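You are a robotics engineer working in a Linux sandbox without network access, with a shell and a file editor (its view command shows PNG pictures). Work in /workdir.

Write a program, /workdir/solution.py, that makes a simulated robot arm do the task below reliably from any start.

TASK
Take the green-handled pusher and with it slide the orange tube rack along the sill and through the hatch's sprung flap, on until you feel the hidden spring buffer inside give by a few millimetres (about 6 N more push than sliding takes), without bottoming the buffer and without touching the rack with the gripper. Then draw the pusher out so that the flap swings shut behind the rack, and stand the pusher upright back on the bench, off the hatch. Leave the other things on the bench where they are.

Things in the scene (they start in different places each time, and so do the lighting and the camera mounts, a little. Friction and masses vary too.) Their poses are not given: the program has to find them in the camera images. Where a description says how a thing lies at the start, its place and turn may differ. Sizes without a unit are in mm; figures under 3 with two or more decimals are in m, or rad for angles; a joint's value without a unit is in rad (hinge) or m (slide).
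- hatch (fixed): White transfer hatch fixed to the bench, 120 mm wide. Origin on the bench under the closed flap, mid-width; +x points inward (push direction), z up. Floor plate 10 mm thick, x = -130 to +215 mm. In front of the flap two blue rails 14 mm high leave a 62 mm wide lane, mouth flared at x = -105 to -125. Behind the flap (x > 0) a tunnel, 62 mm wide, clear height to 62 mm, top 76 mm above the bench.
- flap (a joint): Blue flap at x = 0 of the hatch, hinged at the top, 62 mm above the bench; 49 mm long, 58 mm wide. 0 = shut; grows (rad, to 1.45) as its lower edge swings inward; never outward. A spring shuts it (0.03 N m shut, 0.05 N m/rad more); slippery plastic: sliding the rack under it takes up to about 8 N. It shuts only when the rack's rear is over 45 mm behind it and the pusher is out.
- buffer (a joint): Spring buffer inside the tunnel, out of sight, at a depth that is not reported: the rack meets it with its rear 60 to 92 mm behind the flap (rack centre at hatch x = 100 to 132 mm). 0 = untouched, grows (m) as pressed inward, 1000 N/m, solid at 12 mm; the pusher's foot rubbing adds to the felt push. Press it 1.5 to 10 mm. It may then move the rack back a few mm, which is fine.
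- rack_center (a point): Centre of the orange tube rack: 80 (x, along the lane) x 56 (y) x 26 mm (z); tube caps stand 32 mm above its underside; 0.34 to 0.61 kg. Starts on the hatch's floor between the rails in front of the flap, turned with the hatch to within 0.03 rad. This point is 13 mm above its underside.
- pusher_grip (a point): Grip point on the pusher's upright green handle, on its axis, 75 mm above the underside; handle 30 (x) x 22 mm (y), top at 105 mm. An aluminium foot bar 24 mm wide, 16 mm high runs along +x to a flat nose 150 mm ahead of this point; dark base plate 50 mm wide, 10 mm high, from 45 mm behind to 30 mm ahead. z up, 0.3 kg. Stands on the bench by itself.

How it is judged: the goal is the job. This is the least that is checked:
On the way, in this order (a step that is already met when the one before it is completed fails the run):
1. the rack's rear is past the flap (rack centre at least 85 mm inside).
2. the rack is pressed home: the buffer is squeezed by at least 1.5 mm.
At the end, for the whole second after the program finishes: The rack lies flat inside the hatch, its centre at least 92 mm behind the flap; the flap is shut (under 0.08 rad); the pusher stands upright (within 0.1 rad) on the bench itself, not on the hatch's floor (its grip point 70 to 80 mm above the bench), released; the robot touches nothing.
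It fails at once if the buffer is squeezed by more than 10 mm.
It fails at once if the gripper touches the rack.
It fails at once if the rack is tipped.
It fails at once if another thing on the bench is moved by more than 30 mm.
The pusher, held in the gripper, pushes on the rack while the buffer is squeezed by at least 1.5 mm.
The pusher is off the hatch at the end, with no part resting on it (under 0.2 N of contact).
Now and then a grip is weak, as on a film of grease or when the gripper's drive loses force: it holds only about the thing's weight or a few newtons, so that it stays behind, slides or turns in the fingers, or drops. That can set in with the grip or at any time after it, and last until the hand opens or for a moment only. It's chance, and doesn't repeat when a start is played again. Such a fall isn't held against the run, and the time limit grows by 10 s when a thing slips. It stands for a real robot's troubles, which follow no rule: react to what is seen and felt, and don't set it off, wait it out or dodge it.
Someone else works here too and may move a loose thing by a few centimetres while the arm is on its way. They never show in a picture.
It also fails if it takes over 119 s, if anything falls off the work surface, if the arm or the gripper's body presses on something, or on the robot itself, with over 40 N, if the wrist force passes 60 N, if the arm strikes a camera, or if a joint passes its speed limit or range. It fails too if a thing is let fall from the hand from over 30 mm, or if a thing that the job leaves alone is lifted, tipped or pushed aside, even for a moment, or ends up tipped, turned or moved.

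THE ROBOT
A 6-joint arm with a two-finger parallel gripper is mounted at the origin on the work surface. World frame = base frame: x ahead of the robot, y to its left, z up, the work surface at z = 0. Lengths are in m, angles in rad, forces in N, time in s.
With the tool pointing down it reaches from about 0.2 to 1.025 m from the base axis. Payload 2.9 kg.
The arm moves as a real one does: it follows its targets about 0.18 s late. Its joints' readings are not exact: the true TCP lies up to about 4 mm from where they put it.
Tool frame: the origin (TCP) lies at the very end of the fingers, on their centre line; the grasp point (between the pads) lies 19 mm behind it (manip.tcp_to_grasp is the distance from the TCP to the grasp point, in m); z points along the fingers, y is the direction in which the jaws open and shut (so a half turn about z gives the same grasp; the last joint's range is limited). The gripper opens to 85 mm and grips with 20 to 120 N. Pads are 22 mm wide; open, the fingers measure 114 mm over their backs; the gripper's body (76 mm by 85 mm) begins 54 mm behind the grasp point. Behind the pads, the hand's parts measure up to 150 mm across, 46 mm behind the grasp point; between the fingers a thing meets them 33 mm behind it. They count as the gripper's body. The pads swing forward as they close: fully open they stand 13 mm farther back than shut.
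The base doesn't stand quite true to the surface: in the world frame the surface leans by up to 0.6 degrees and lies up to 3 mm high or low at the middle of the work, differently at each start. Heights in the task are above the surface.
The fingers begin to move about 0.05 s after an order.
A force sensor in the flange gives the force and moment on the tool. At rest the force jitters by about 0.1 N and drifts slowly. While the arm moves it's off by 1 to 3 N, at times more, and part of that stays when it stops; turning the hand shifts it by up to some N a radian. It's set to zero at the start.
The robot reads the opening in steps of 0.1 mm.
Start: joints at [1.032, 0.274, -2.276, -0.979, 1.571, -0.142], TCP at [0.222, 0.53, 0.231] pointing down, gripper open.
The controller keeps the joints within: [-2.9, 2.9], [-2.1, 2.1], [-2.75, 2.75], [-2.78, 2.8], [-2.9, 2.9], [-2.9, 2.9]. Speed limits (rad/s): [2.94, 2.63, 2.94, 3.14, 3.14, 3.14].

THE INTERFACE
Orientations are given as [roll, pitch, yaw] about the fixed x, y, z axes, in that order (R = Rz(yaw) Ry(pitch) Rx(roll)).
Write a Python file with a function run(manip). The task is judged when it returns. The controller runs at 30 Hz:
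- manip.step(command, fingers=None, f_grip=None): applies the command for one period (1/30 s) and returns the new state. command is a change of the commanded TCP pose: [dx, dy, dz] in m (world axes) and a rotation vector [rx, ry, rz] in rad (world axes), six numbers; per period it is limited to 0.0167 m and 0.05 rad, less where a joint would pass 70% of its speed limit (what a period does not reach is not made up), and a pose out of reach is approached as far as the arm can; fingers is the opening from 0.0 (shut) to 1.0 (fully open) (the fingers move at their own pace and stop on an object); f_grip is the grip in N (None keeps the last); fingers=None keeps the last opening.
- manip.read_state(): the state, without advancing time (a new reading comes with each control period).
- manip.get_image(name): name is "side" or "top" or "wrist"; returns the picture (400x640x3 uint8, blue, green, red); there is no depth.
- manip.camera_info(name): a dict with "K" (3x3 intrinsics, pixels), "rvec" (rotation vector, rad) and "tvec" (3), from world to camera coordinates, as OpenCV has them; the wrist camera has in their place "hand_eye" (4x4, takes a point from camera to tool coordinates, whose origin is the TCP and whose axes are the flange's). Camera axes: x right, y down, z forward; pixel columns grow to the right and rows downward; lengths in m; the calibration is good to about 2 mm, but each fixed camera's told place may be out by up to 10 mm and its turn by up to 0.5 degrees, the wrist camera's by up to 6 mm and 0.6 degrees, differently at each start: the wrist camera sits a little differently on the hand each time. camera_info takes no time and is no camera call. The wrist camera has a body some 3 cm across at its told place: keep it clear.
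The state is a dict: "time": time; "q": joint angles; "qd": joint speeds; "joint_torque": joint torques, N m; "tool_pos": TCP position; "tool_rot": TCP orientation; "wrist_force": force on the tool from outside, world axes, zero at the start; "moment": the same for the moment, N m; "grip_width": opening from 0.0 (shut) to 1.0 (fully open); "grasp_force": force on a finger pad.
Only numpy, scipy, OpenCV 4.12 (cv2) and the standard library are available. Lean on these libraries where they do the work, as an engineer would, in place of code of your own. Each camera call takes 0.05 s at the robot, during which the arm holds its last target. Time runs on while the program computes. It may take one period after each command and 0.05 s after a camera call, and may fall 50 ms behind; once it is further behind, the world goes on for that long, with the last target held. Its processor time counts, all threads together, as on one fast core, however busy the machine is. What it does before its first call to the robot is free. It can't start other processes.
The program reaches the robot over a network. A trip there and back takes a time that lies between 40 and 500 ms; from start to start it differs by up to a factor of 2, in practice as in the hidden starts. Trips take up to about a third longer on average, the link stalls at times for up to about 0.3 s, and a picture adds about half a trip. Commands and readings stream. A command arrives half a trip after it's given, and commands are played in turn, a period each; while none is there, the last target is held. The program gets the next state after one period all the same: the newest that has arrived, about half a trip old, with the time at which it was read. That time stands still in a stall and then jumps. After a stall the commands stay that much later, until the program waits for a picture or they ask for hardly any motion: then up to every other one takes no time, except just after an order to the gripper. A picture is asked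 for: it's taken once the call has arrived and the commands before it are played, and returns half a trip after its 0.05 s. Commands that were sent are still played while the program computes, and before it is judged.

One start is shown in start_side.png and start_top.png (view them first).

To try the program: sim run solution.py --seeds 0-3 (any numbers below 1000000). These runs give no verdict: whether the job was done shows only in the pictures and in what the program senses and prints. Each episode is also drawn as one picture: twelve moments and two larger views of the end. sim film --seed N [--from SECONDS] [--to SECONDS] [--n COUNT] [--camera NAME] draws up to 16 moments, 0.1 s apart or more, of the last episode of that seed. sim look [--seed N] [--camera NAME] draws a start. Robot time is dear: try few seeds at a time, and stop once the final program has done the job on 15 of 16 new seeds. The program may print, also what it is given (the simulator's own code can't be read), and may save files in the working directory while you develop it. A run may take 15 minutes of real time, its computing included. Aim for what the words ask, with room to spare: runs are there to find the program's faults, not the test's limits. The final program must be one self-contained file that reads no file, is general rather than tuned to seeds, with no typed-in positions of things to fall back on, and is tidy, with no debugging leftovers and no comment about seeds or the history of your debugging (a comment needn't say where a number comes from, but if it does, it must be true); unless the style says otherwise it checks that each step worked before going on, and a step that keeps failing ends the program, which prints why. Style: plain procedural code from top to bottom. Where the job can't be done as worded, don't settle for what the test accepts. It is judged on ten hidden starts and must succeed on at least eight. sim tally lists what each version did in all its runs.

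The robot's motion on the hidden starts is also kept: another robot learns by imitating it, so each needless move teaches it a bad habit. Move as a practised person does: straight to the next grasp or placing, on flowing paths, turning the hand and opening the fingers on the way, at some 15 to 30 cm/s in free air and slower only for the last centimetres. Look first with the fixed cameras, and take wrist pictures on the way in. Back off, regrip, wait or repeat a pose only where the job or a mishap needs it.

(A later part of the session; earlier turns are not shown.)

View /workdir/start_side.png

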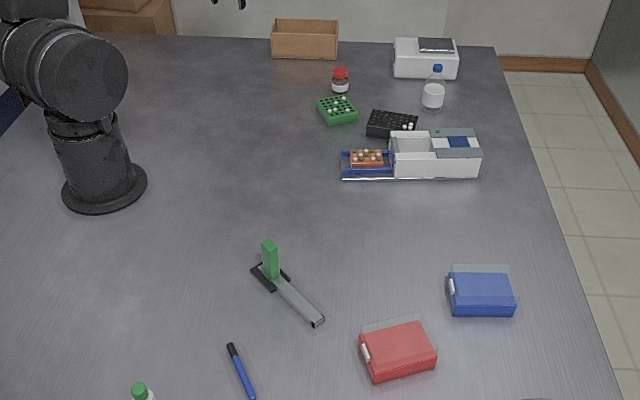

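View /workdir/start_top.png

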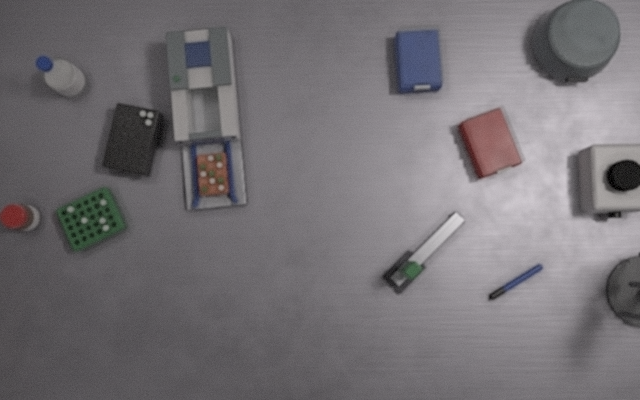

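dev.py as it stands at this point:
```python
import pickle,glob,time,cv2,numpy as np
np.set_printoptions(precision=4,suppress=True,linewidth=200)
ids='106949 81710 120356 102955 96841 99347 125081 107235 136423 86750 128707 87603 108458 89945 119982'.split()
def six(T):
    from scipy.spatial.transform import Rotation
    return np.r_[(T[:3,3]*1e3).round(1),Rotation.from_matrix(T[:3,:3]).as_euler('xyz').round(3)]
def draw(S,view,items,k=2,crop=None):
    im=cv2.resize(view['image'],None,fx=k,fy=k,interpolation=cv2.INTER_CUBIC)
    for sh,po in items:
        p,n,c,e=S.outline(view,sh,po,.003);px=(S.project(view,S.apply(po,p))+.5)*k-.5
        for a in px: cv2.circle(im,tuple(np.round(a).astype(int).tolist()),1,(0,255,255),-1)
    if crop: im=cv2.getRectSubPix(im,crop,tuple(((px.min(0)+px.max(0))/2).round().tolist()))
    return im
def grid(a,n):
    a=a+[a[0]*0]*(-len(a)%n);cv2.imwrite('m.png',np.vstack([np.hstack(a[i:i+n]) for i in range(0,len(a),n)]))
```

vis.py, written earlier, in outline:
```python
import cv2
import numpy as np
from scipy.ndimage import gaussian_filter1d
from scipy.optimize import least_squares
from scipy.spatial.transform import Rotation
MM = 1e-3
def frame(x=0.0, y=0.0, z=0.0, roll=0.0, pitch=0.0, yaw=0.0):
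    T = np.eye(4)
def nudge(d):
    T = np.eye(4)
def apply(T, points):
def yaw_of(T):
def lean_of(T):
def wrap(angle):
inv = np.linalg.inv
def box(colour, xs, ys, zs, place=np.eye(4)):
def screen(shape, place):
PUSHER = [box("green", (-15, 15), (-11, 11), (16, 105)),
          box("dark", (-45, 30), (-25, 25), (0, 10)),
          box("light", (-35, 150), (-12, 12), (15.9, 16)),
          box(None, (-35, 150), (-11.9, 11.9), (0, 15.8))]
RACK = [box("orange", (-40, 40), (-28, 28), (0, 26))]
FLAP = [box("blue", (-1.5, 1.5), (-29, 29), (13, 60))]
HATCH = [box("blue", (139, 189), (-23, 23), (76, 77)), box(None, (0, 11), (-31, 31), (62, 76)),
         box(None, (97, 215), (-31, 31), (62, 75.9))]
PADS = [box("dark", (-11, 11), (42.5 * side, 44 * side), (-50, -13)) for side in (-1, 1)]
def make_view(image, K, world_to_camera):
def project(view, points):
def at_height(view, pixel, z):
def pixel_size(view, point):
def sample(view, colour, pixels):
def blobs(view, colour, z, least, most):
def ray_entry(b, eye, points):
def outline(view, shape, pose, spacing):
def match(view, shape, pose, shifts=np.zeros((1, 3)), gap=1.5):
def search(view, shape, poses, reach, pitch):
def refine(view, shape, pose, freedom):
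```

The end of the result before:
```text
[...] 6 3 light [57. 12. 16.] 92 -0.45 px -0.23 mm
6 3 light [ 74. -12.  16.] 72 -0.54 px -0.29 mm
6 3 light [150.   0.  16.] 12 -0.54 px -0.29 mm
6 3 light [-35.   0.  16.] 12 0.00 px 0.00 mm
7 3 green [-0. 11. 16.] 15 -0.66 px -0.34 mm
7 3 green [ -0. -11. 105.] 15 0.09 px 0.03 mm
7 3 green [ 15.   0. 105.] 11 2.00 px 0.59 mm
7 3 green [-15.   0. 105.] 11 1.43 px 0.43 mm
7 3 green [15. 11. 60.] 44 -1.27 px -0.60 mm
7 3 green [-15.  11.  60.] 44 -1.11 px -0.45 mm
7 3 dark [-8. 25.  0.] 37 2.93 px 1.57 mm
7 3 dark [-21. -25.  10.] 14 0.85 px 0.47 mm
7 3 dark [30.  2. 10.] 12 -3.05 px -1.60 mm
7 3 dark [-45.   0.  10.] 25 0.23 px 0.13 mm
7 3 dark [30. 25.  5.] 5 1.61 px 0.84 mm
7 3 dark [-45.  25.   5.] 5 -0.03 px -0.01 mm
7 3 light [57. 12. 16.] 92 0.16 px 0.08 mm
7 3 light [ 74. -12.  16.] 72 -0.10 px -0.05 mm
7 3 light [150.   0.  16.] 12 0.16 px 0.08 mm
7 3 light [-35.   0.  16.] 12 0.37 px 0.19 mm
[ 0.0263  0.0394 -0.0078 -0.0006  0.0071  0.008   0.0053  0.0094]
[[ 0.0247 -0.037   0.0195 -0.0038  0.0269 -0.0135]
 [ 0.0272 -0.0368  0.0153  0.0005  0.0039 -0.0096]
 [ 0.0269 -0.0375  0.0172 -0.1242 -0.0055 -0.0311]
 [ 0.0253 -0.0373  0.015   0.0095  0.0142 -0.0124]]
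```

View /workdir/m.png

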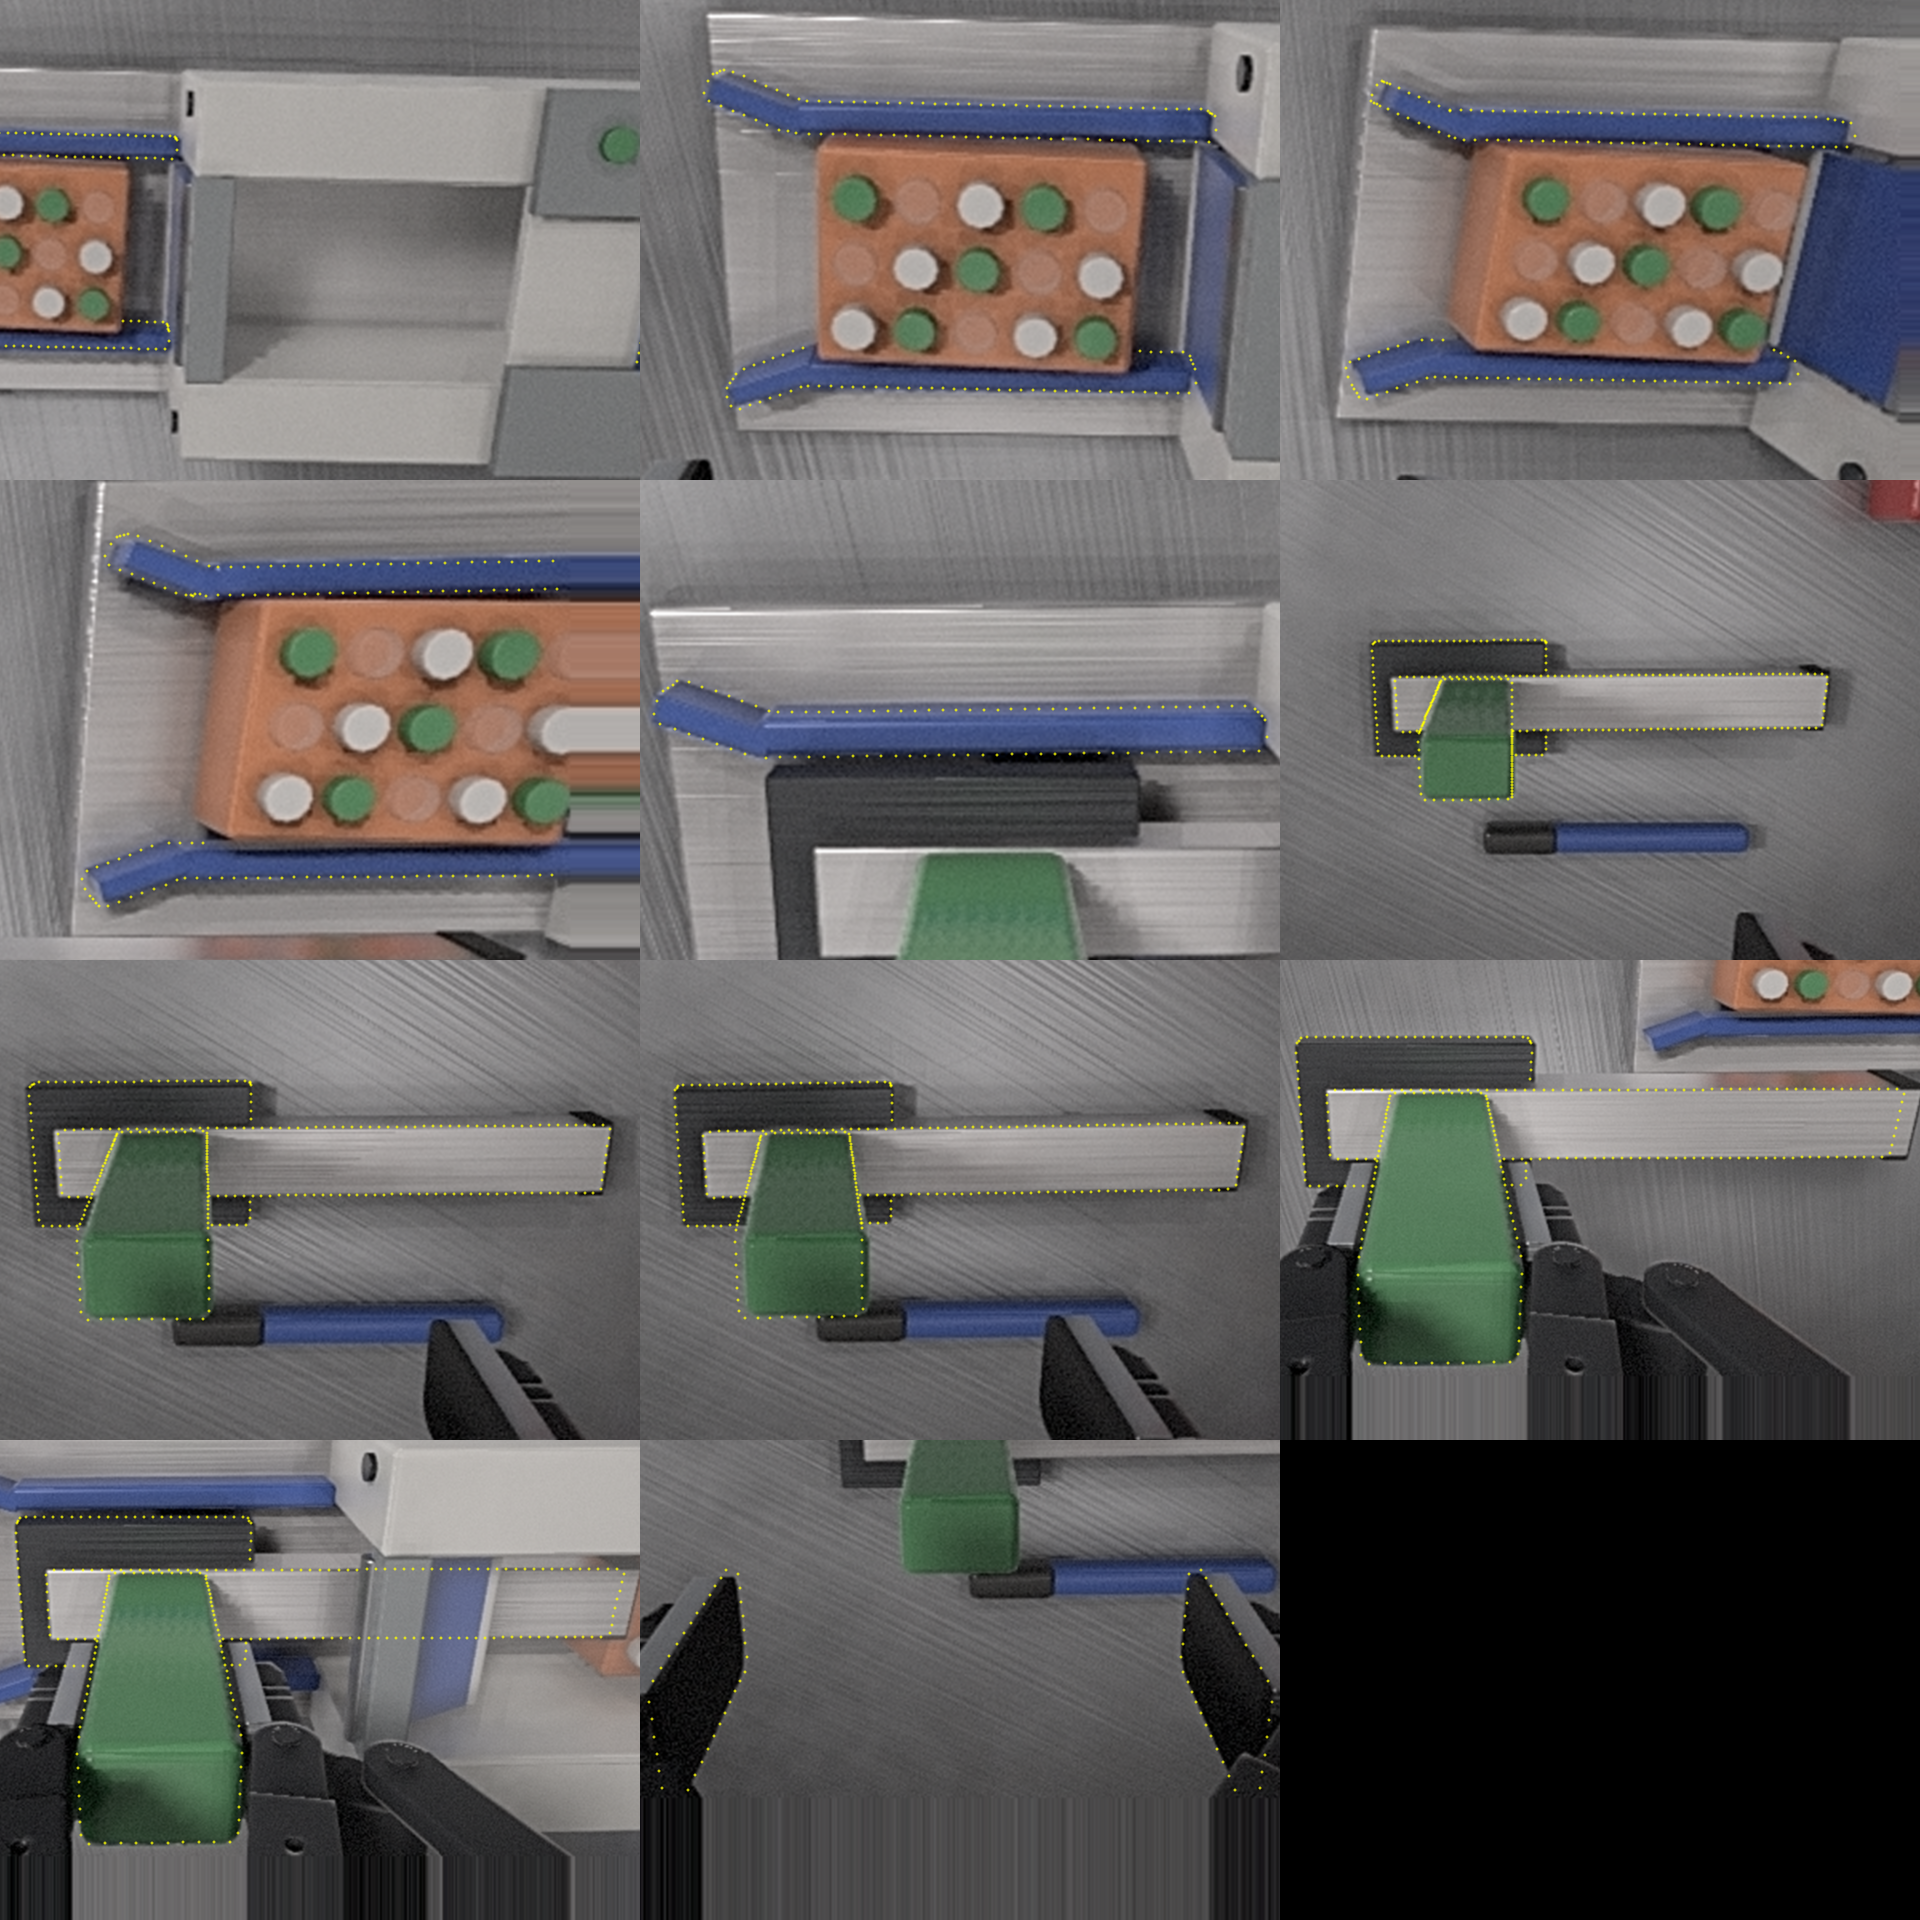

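```bash
cd /workdir; cat > t5.py <<'E'
from dev import *
import vis as S
from vis import *
_,V1=pickle.load(open('d/p1.pkl','rb'));_,V2,_=pickle.load(open('d/r_106949.pkl','rb'))
V=[v for v in V1[:5]]+[v[1:4] for v in V2[1:5]]
K=V[0][2]['K'];he=inv(frame(-.0028,.0026,-.0033))@V[0][2]['hand_eye']
T=[frame(*v[1]['tool_pos'],*v[1]['tool_rot']) for v in V]
H=frame(.649,0,0,yaw=-.18);P=frame(.4804,-.3678,-.004,yaw=-1.012);G=frame(z=.061,roll=np.pi,yaw=np.pi/2)
names='hx hy barr ri ro rend fl fy fa fw'.split();d0=np.array([14.3,10.5,-36,31,38,0,20,34.5,35,3.3])
def shapes(d):
    hx,hy,br,ri,ro,re,fl,fy,fa,fw=d
    Pu=[box("green",(-hx,hx),(-hy,hy),(16,105)),PUSHER[1],box("light",(br,150),(-12,12),(15.9,16)),PUSHER[3]]
    Ha=[HATCH[1]]
    for s in(-1,1):Ha+=[box("blue",(-105,re),(ri*s,ro*s),(10,24)),box("blue",(-fl,0),(-fw,fw),(10,24),frame(-.105,fy*1e-3*s,yaw=-fa*.01*s)),box(None,(1,215),(31*s,58*s),(10,76))]
    return Ha,Pu
def pose(x,i,o):return [H,P,H@frame(-.058,0,.01),T[i]@inv(G),H@frame(-.165,-.12)][o]@nudge(x[8+6*o:14+6*o])
def meas(v,sh,po,w):
    p,n,c,e=outline(v,sh,po,.002);px=project(v,apply(po,p));o=np.linspace(-w,w,61);f=px.copy();bi=np.zeros(len(p),int);loc=p*0
    for k in np.unique(e):
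        m=e==k;l=px[m][:,None]+o[:,None]*n[m][:,None];s=sample(v,c[m][0],l-.7*n[m][:,None])-sample(v,c[m][0],l+.7*n[m][:,None])
        f[m]+=o[gaussian_filter1d(s,1.5,axis=0).argmax(1),None]*n[m]
        for j,b in enumerate(sh):
            q=apply(inv(b['place']),p[m])/b['half']
            if b['colour']==c[m][0] and ((abs(abs(q)-1)<1e-6).sum(1)>=2).all():bi[m]=j;loc[m]=q
    return bi,loc,n,f,e
x=np.zeros(48);pri=np.r_[[1e-4]*3,[.006]*3,.01,.02,[.01,.01,.01,.004,.004,.05]*5,[2]*10]
def res(x,rep=False):
    r=[];Ha,Pu=shapes(d0+x[38:])
    for i,o,(bi,loc,n,f,e) in obs:
        sh=[Ha,Pu,RACK,Pu,Pu][o];p=loc*0
        for j in np.unique(bi):p[bi==j]=apply(sh[j]['place'],loc[bi==j]*sh[j]['half'])
        q=apply(inv(T[i]@he@nudge(x[:6]))@pose(x,i,o),p);u=q[:,:2]/q[:,2:];u=u*(1+x[7]*(u**2).sum(1,keepdims=True))*K[0,0]*(1+x[6])+K[:2,2]
        d=((f-u)*n).sum(1);r.append(np.sign(d)*np.sqrt(np.log1p(d*d))*.5)
        if rep:print(i,o,np.round([np.median(d[e==k]) for k in np.unique(e)],1))
    return np.r_[np.concatenate(r),x/pri]
for w in(6,4,3,3):
    W=[make_view(v[0],K,inv(t@he@nudge(x[:6]))) for v,t in zip(V,T)];Ha,Pu=shapes(d0+x[38:]);obs=[]
    for i in(0,1,2,6,7,8):
        h=pose(x,i,0);sh=Ha+(screen(RACK,inv(h)@pose(x,i,2)) if i<7 else [])+(screen(Pu+[box(None,(-40,40),(-14,14),(58,130))],inv(h)@pose(x,i,3)) if i in(6,7) else [])
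        obs.append((i,0,meas(W[i],sh,h,w)))
        if i<7:obs.append((i,2,meas(W[i],RACK+screen(Ha,inv(pose(x,i,2))@h),pose(x,i,2),w)))
    for i,o in((3,1),(4,1),(5,1),(6,3),(8,4)):obs.append((i,o,meas(W[i],Pu,pose(x,i,o),w)))
    x=least_squares(res,x,x_scale=pri).x
    print(x[:8],dict(zip(names,(d0+x[38:]).round(2).tolist())))
res(x,1)
for o in range(5):print(six(pose(x,6,o)),x[8+6*o:14+6*o])
E
OMP_NUM_THREADS=1 python3 t5.py
```

```text
[ 0.      0.      0.     -0.0001  0.0112  0.0097 -0.0134  0.0184] {'hx': 14.09, 'hy': 10.17, 'barr': -35.57, 'ri': 31.47, 'ro': 37.99, 'rend': -1.08, 'fl': 20.35, 'fy': 34.54, 'fa': 34.01, 'fw': 3.0}
[ 0.      0.      0.     -0.0001  0.0125  0.0087 -0.0133  0.0206] {'hx': 13.93, 'hy': 10.14, 'barr': -35.49, 'ri': 31.53, 'ro': 37.89, 'rend': -1.29, 'fl': 20.49, 'fy': 34.39, 'fa': 34.26, 'fw': 2.97}
[ 0.      0.      0.     -0.0001  0.0124  0.0086 -0.0139  0.021 ] {'hx': 13.94, 'hy': 10.14, 'barr': -35.52, 'ri': 31.53, 'ro': 37.92, 'rend': -1.36, 'fl': 20.51, 'fy': 34.38, 'fa': 34.18, 'fw': 3.02}
[ 0.      0.      0.     -0.      0.0123  0.0087 -0.0136  0.0202] {'hx': 13.94, 'hy': 10.15, 'barr': -35.49, 'ri': 31.53, 'ro': 37.92, 'rend': -1.46, 'fl': 20.72, 'fy': 34.33, 'fa': 34.17, 'fw': 2.99}
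0 0 [-0.8  0.   0.9  0.1 -2.   0.5  0.7  0.7 -0.5  0.1 -0.3  0.6  0.   0.1 -2.4 -0.1  0.7  0.4 -0.5]
0 2 [-2.1  0.2  0.4  0.  -2.6 -1.6]
1 0 [ 0.5 -0.4  0.3 -0.3  3.1  0.4 -0.3  0.8 -0.1 -0.8 -0.3  0.5  0.3 -0.4 -0.2 -0.2  1.   0.2 -0.3]
1 2 [-0.3 -0.6  0.2 -2.2 -1.8]
2 0 [-0.4  0.2 -1.9 -1.3 -0.3  0.6  0.1  2.8 -0.2 -0.9  0.2 -2.4 -0.2  1.5  0.1  1.8  0.7 -0.3  1.3]
2 2 [-2.7  0.3 -1.  -1.  -2.2 -0.6]
6 0 [-2.1 -1.1  1.2 -0.7 -3.3  3.9 -1.5  2.9 -1.2  2.7  1.4 -3.7  2.2 -0.3  1.3]
6 2 [ 0.8  0.2 -1.2 -0.9 -0.9]
7 0 [ 1.   0.7 -0.2  0.1 -1.7 -0.4 -0.2  1.2  1.6 -0. ]
8 0 [ 0.4  1.8 -2.7 -1.   1.  -1.8  0.9 -1.3 -0.4  0. ]
3 1 [ 0.1 -0.3  0.5  0.8 -0.7 -0.5 -0.3 -0.4  0.   0.7 -1.2  0.  -0.1 -0.8  0.   0.9]
4 1 [-0.  -0.1  0.1  1.6 -0.8 -0.2 -0.4  0.3  0.1  1.3 -1.5  0.  -0.8 -0.3 -0.1  1.2]
5 1 [ 0.4 -0.5  2.3 -0.4  0.6 -1.5 -0.1 -0.2  1.4 -0.3  0.3 -0.6 -0.3 -0.7  1.3 -0.4]
6 3 [ 0.5 -0.6  2.6  0.9  0.2  2.5 -0.3  0.3  0.5  0.6 -0.4 -0.6 -0.9 -1.   0.3 -0.3]
8 4 [ 0.3  0.1  1.2  0.7 -0.3 -0.3 -0.3 -0.2  0.4  0.4 -0.4 -0.4 -0.3 -0.4  0.1 -0.2]
[651.9    -0.8     4.8     0.004   0.003  -0.19 ] [ 0.003  -0.0003  0.0048  0.004   0.003  -0.0103]
[ 482.9   -369.9     -1.7      0.001    0.      -1.022] [ 0.0031  0.001   0.0023  0.0006  0.0003 -0.0096]
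[595.5    12.2    13.4    -0.001   0.002  -0.217] [ 0.0032  0.0024  0.0034 -0.0011  0.0018 -0.0369]
[436.2    -8.6    76.6    -0.003   0.032  -0.208] [ 0.0009  0.0001  0.0017 -0.0044 -0.0003 -0.0063]
[468.5   -84.      0.8     0.002  -0.002  -0.192] [ 0.0024  0.005   0.0008  0.0023 -0.0017 -0.0125]
```

```bash
cd /workdir; cat > t6.py <<'E'
from dev import *
from vis import *
L,V,H=pickle.load(open('d/r_106949.pkl','rb'))
p=L[0][3]['tool_pos'].copy();R=Rotation.from_euler('xyz',L[0][3]['tool_rot']);C=[]
for c,f,g,s in L:
    p=p+c[:3];R=Rotation.from_rotvec(c[3:])*R;C.append((p,R))
def row(i):
    c,f,g,s=L[i];print(i,round(s['time'],2),'%.2f'%(np.linalg.norm(c[:3])*1e3),((s['tool_pos']-C[i][0])@H[:3,:3]*1e3).round(1),((Rotation.from_euler('xyz',s['tool_rot'])*C[i][1].inv()).as_rotvec()*1e3).round(1),(s['wrist_force']@H[:3,:3]).round(1))
for v in V[1:3]:
    for i in range(v[4]-7,v[4]+3,3):row(i)
    print()
for i in range(len(L)):
    t=L[i][3]['time']
    if 23<t<24.3 and i%2==0 or 11.5<t<16.5 and i%6==0 or 18.5<t<20 and i%3==0:row(i)
E
python3 t6.py
```

```text
116 4.47 0.03 [-11.   78.2  13.1] [-4.8 -5.7 50.8] [ 4.6  0.6 -1.4]
119 4.58 0.00 [-7.3 51.2 10.3] [-5.1 -5.7 32.1] [ 4.4 -0.9 -1. ]
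122 4.67 0.00 [-4.4 27.4  7.7] [-5.4 -5.7 15.3] [ 4.7 -3.3 -0.2]
125 5.38 0.37 [0.2 0.7 1.2] [-0.5 -0.5  0.4] [ 4.2 -1.1 -0. ]

261 9.91 0.02 [ 21.4 -73.3  -5.8] [   2.1    3.2 -177.4] [-1.1  1.1 -4.3]
264 10.01 0.00 [ 13.2 -47.7  -5. ] [   2.9    5.9 -116.3] [-2.4  1.7 -5.1]
267 10.11 0.00 [  6.  -25.7  -4.3] [  3.4   8.  -63.7] [-0.7  0.2 -3.4]
270 10.82 0.37 [ 0.5 -0.3  0.3] [ 1.8 -0.9 -1. ] [-1.8 -0.4 -3. ]

294 11.62 3.02 [ 27.  -31.4  21. ] [ 18.  -77.8  -3.5] [-2.1 -1.4 -2.7]
300 11.82 2.24 [  2.2 -10.6  33.8] [  9.8 -29.9   2.8] [-2.6 -0.9 -2.4]
306 12.02 2.33 [-19.4  -0.5  31.8] [11.3 33.8  3.5] [-2.3 -0.8 -3.6]
312 12.22 2.32 [-31.3   0.1  19.7] [19.2 93.9  1.6] [-2.1 -0.6 -2.9]
318 12.42 2.28 [-34.9   0.5  15.5] [ 20.5 103.6   2.1] [-3.4  0.8 -3.3]
324 12.62 2.33 [-36.1   0.9  10.7] [14.2 68.6  2.6] [-3.6  0.4 -2.5]
330 12.82 2.33 [-40.5   1.    2.7] [ 7.2 35.2  2.9] [-6.2 -0.4 -2.5]
336 13.02 2.33 [-39.7   2.   -0.6] [ 2.8 12.3  2.6] [-5.5 -1.4 -5.5]
342 13.22 2.33 [-37.2   1.6  -1.7] [ 2.3  4.1 -2.5] [-5.8 -0.  -2.3]
348 13.42 2.33 [-36.3   0.4  -1.2] [ 0.9  2.8 -1.4] [-4.1  0.7 -3.7]
354 13.62 2.31 [-35.3   0.3   0.4] [ 0.7 -0.5 -0.9] [-4.6  0.2 -4.8]
360 13.82 1.10 [-31.9   0.3   0.4] [ 0.8 -0.4 -0.4] [-4.8 -0.9 -3.4]
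366 14.02 0.01 [-19.7   0.3   0.4] [ 0.8 -0.2 -0.2] [-4.8 -0.2 -3.4]
372 14.22 0.00 [-6.5  0.3  0.7] [ 0.7 -1.2 -0.1] [-3.5 -0.3 -4.1]
378 14.42 0.50 [-2.8  0.3  1. ] [ 0.7 -1.8 -0.1] [-3.9  0.  -2.6]
384 14.62 0.50 [-5.6  0.3  0.7] [ 0.8 -0.7  0. ] [-3.5 -0.3 -2.9]
390 14.82 0.30 [-5.6  0.4  0.6] [ 0.8 -0.1  0.2] [-4.3 -0.4 -3.7]
396 15.02 0.50 [-5.2  0.3  1. ] [ 0.8 -0.9  0.2] [-4.6 -0.4 -6. ]
402 15.22 0.50 [-5.9  0.2  1.3] [ 0.7 -2.  -0.2] [-3.6 -0.2 -5.6]
408 15.42 0.43 [-5.6  0.3  1.3] [ 0.7 -1.6 -0.1] [-4.1 -0.6 -5.6]
414 15.62 0.50 [-5.2  0.3  1.8] [ 0.6 -2.8 -0. ] [-2.7 -0.3 -5.6]
420 15.82 0.46 [-6.   0.3  2.1] [ 0.6 -3.4 -0. ] [-3.5 -0.  -5.3]
426 16.02 0.38 [-5.7  0.3  1.6] [ 0.7 -2.2  0. ] [-3.9  0.  -5.2]
432 16.22 0.43 [-5.6  0.3  0.5] [ 0.8 -0.5 -0. ] [-3.7 -0.3 -5.2]
438 16.42 0.28 [-5.7  0.3  0.5] [ 0.8 -0.4 -0.1] [-4.  -0.6 -5. ]
501 18.52 0.44 [-5.6  0.3  0.5] [ 0.8 -0.5  0. ] [-3.5 -0.3 -5.7]
504 18.62 0.32 [-5.7  0.3  0.5] [ 0.8 -0.4 -0. ] [-3.8  0.2 -5.2]
507 18.72 0.28 [-5.7  0.3  0.5] [ 0.9 -0.3 -0. ] [-3.8 -0.  -5.2]
510 18.82 0.34 [-5.5  0.3  0.5] [ 0.9 -0.3 -0. ] [-4.1  0.5 -5.2]
513 18.92 0.49 [-5.4  0.3  0.5] [ 0.9 -0.3 -0. ] [-4.  -0.  -5.2]
516 19.02 0.41 [-5.4  0.3  0.5] [ 0.9 -0.3 -0.1] [-5.3 -0.8 -5.1]
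519 19.12 0.00 [-4.5  0.3  0.4] [ 0.9 -0.  -0. ] [-6.5 -0.5 -4.2]
522 19.22 0.00 [-3.8  0.3  0.3] [0.9 0.3 0. ] [-7.5 -0.1 -4.2]
525 19.32 0.00 [-2.9  0.3  0.2] [0.9 0.5 0. ] [-8.3 -0.4 -4.5]
528 19.42 0.00 [-1.8  0.3  0.2] [1.  0.8 0.1] [-9.4 -0.6 -4. ]
531 19.52 0.00 [-0.9  0.3  0.1] [1.  0.8 0. ] [-10.1  -0.6  -3.5]
534 19.62 0.00 [-0.5  0.3  0.1] [1.  0.8 0. ] [-10.3  -0.3  -3.4]
537 19.72 0.00 [-0.5  0.3  0.1] [1.  1.  0.1] [-10.6  -0.1  -3. ]
540 19.82 0.00 [-0.5  0.3  0. ] [1.  1.1 0.1] [-10.5  -0.5  -3.1]
543 19.92 0.00 [-0.5  0.3  0. ] [1.  1.1 0.1] [-10.4  -0.2  -3.3]
620 23.02 2.93 [-6.7 47.7 29.3] [ 0.7 -2.8 -0.5] [-3.6  0.4 -4.1]
622 23.09 2.25 [-5.7 34.8 35.1] [-0.1 -5.4 -1.1] [-3.  -0.2 -3.4]
624 23.16 1.39 [-4.3 23.2 39.1] [-1.3 -9.2 -1.9] [-2.8  0.3 -2.9]
626 23.23 0.61 [-3.1 13.8 39.8] [ -2.3 -11.7  -2.6] [-2.9 -0.2 -2.3]
628 23.29 0.15 [-2.5  7.2 36.7] [ -2.5 -11.6  -2.7] [-1.5 -0.4 -1.8]
630 23.36 0.01 [-3.1  3.6 30.2] [-1.2 -7.3 -2.6] [-1.4 -0.  -2.8]
632 23.43 0.00 [-4.2  2.  22.6] [ 0.6 -1.6 -2.3] [-1.7  0.1 -2.6]
634 23.49 0.00 [-5.3  1.6 15.3] [ 2.3  3.4 -1.7] [-2.2  1.1 -3.4]
636 23.56 0.00 [-5.6  1.5  9.2] [ 3.3  6.6 -1. ] [-1.   0.3 -3.7]
638 23.62 0.00 [-4.8  1.4  4.8] [ 3.5  7.1 -0.4] [-1.3  0.  -3.6]
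640 23.69 0.20 [-3.4  1.2  2.5] [3.1 5.8 0. ] [-3.3 -0.8 -3.2]
642 23.76 0.20 [-2.   1.   1.7] [2.4 3.7 0.3] [-1.9  0.2 -3.3]
644 23.82 0.20 [-1.   0.9  2.1] [1.6 1.5 0.4] [-1.1  0.1 -3.1]
646 23.89 0.20 [-0.4  0.8  2.8] [ 1.  -0.3  0.6] [-1.8 -0.1 -3.4]
648 23.96 0.20 [-0.1  0.8  3.5] [ 0.7 -1.2  0.6] [-1.5  0.2 -3.5]
650 24.02 0.20 [0.1 0.6 4. ] [ 0.5 -1.7  0.4] [-2.2  0.4 -3.7]
652 24.09 0.20 [0.3 0.4 4.3] [ 0.4 -2.1 -0. ] [-1.8  0.  -3.6]
654 24.16 0.20 [0.3 0.2 4.2] [ 0.5 -1.8 -0.2] [-1.8  0.1 -3.1]
656 24.23 0.20 [0.2 0.2 4. ] [ 0.7 -1.2 -0.3] [-1.2 -0.  -3. ]
658 24.29 0.20 [0.1 0.2 3.7] [ 1.  -0.6 -0.3] [-1.4 -0.2 -3.5]
```

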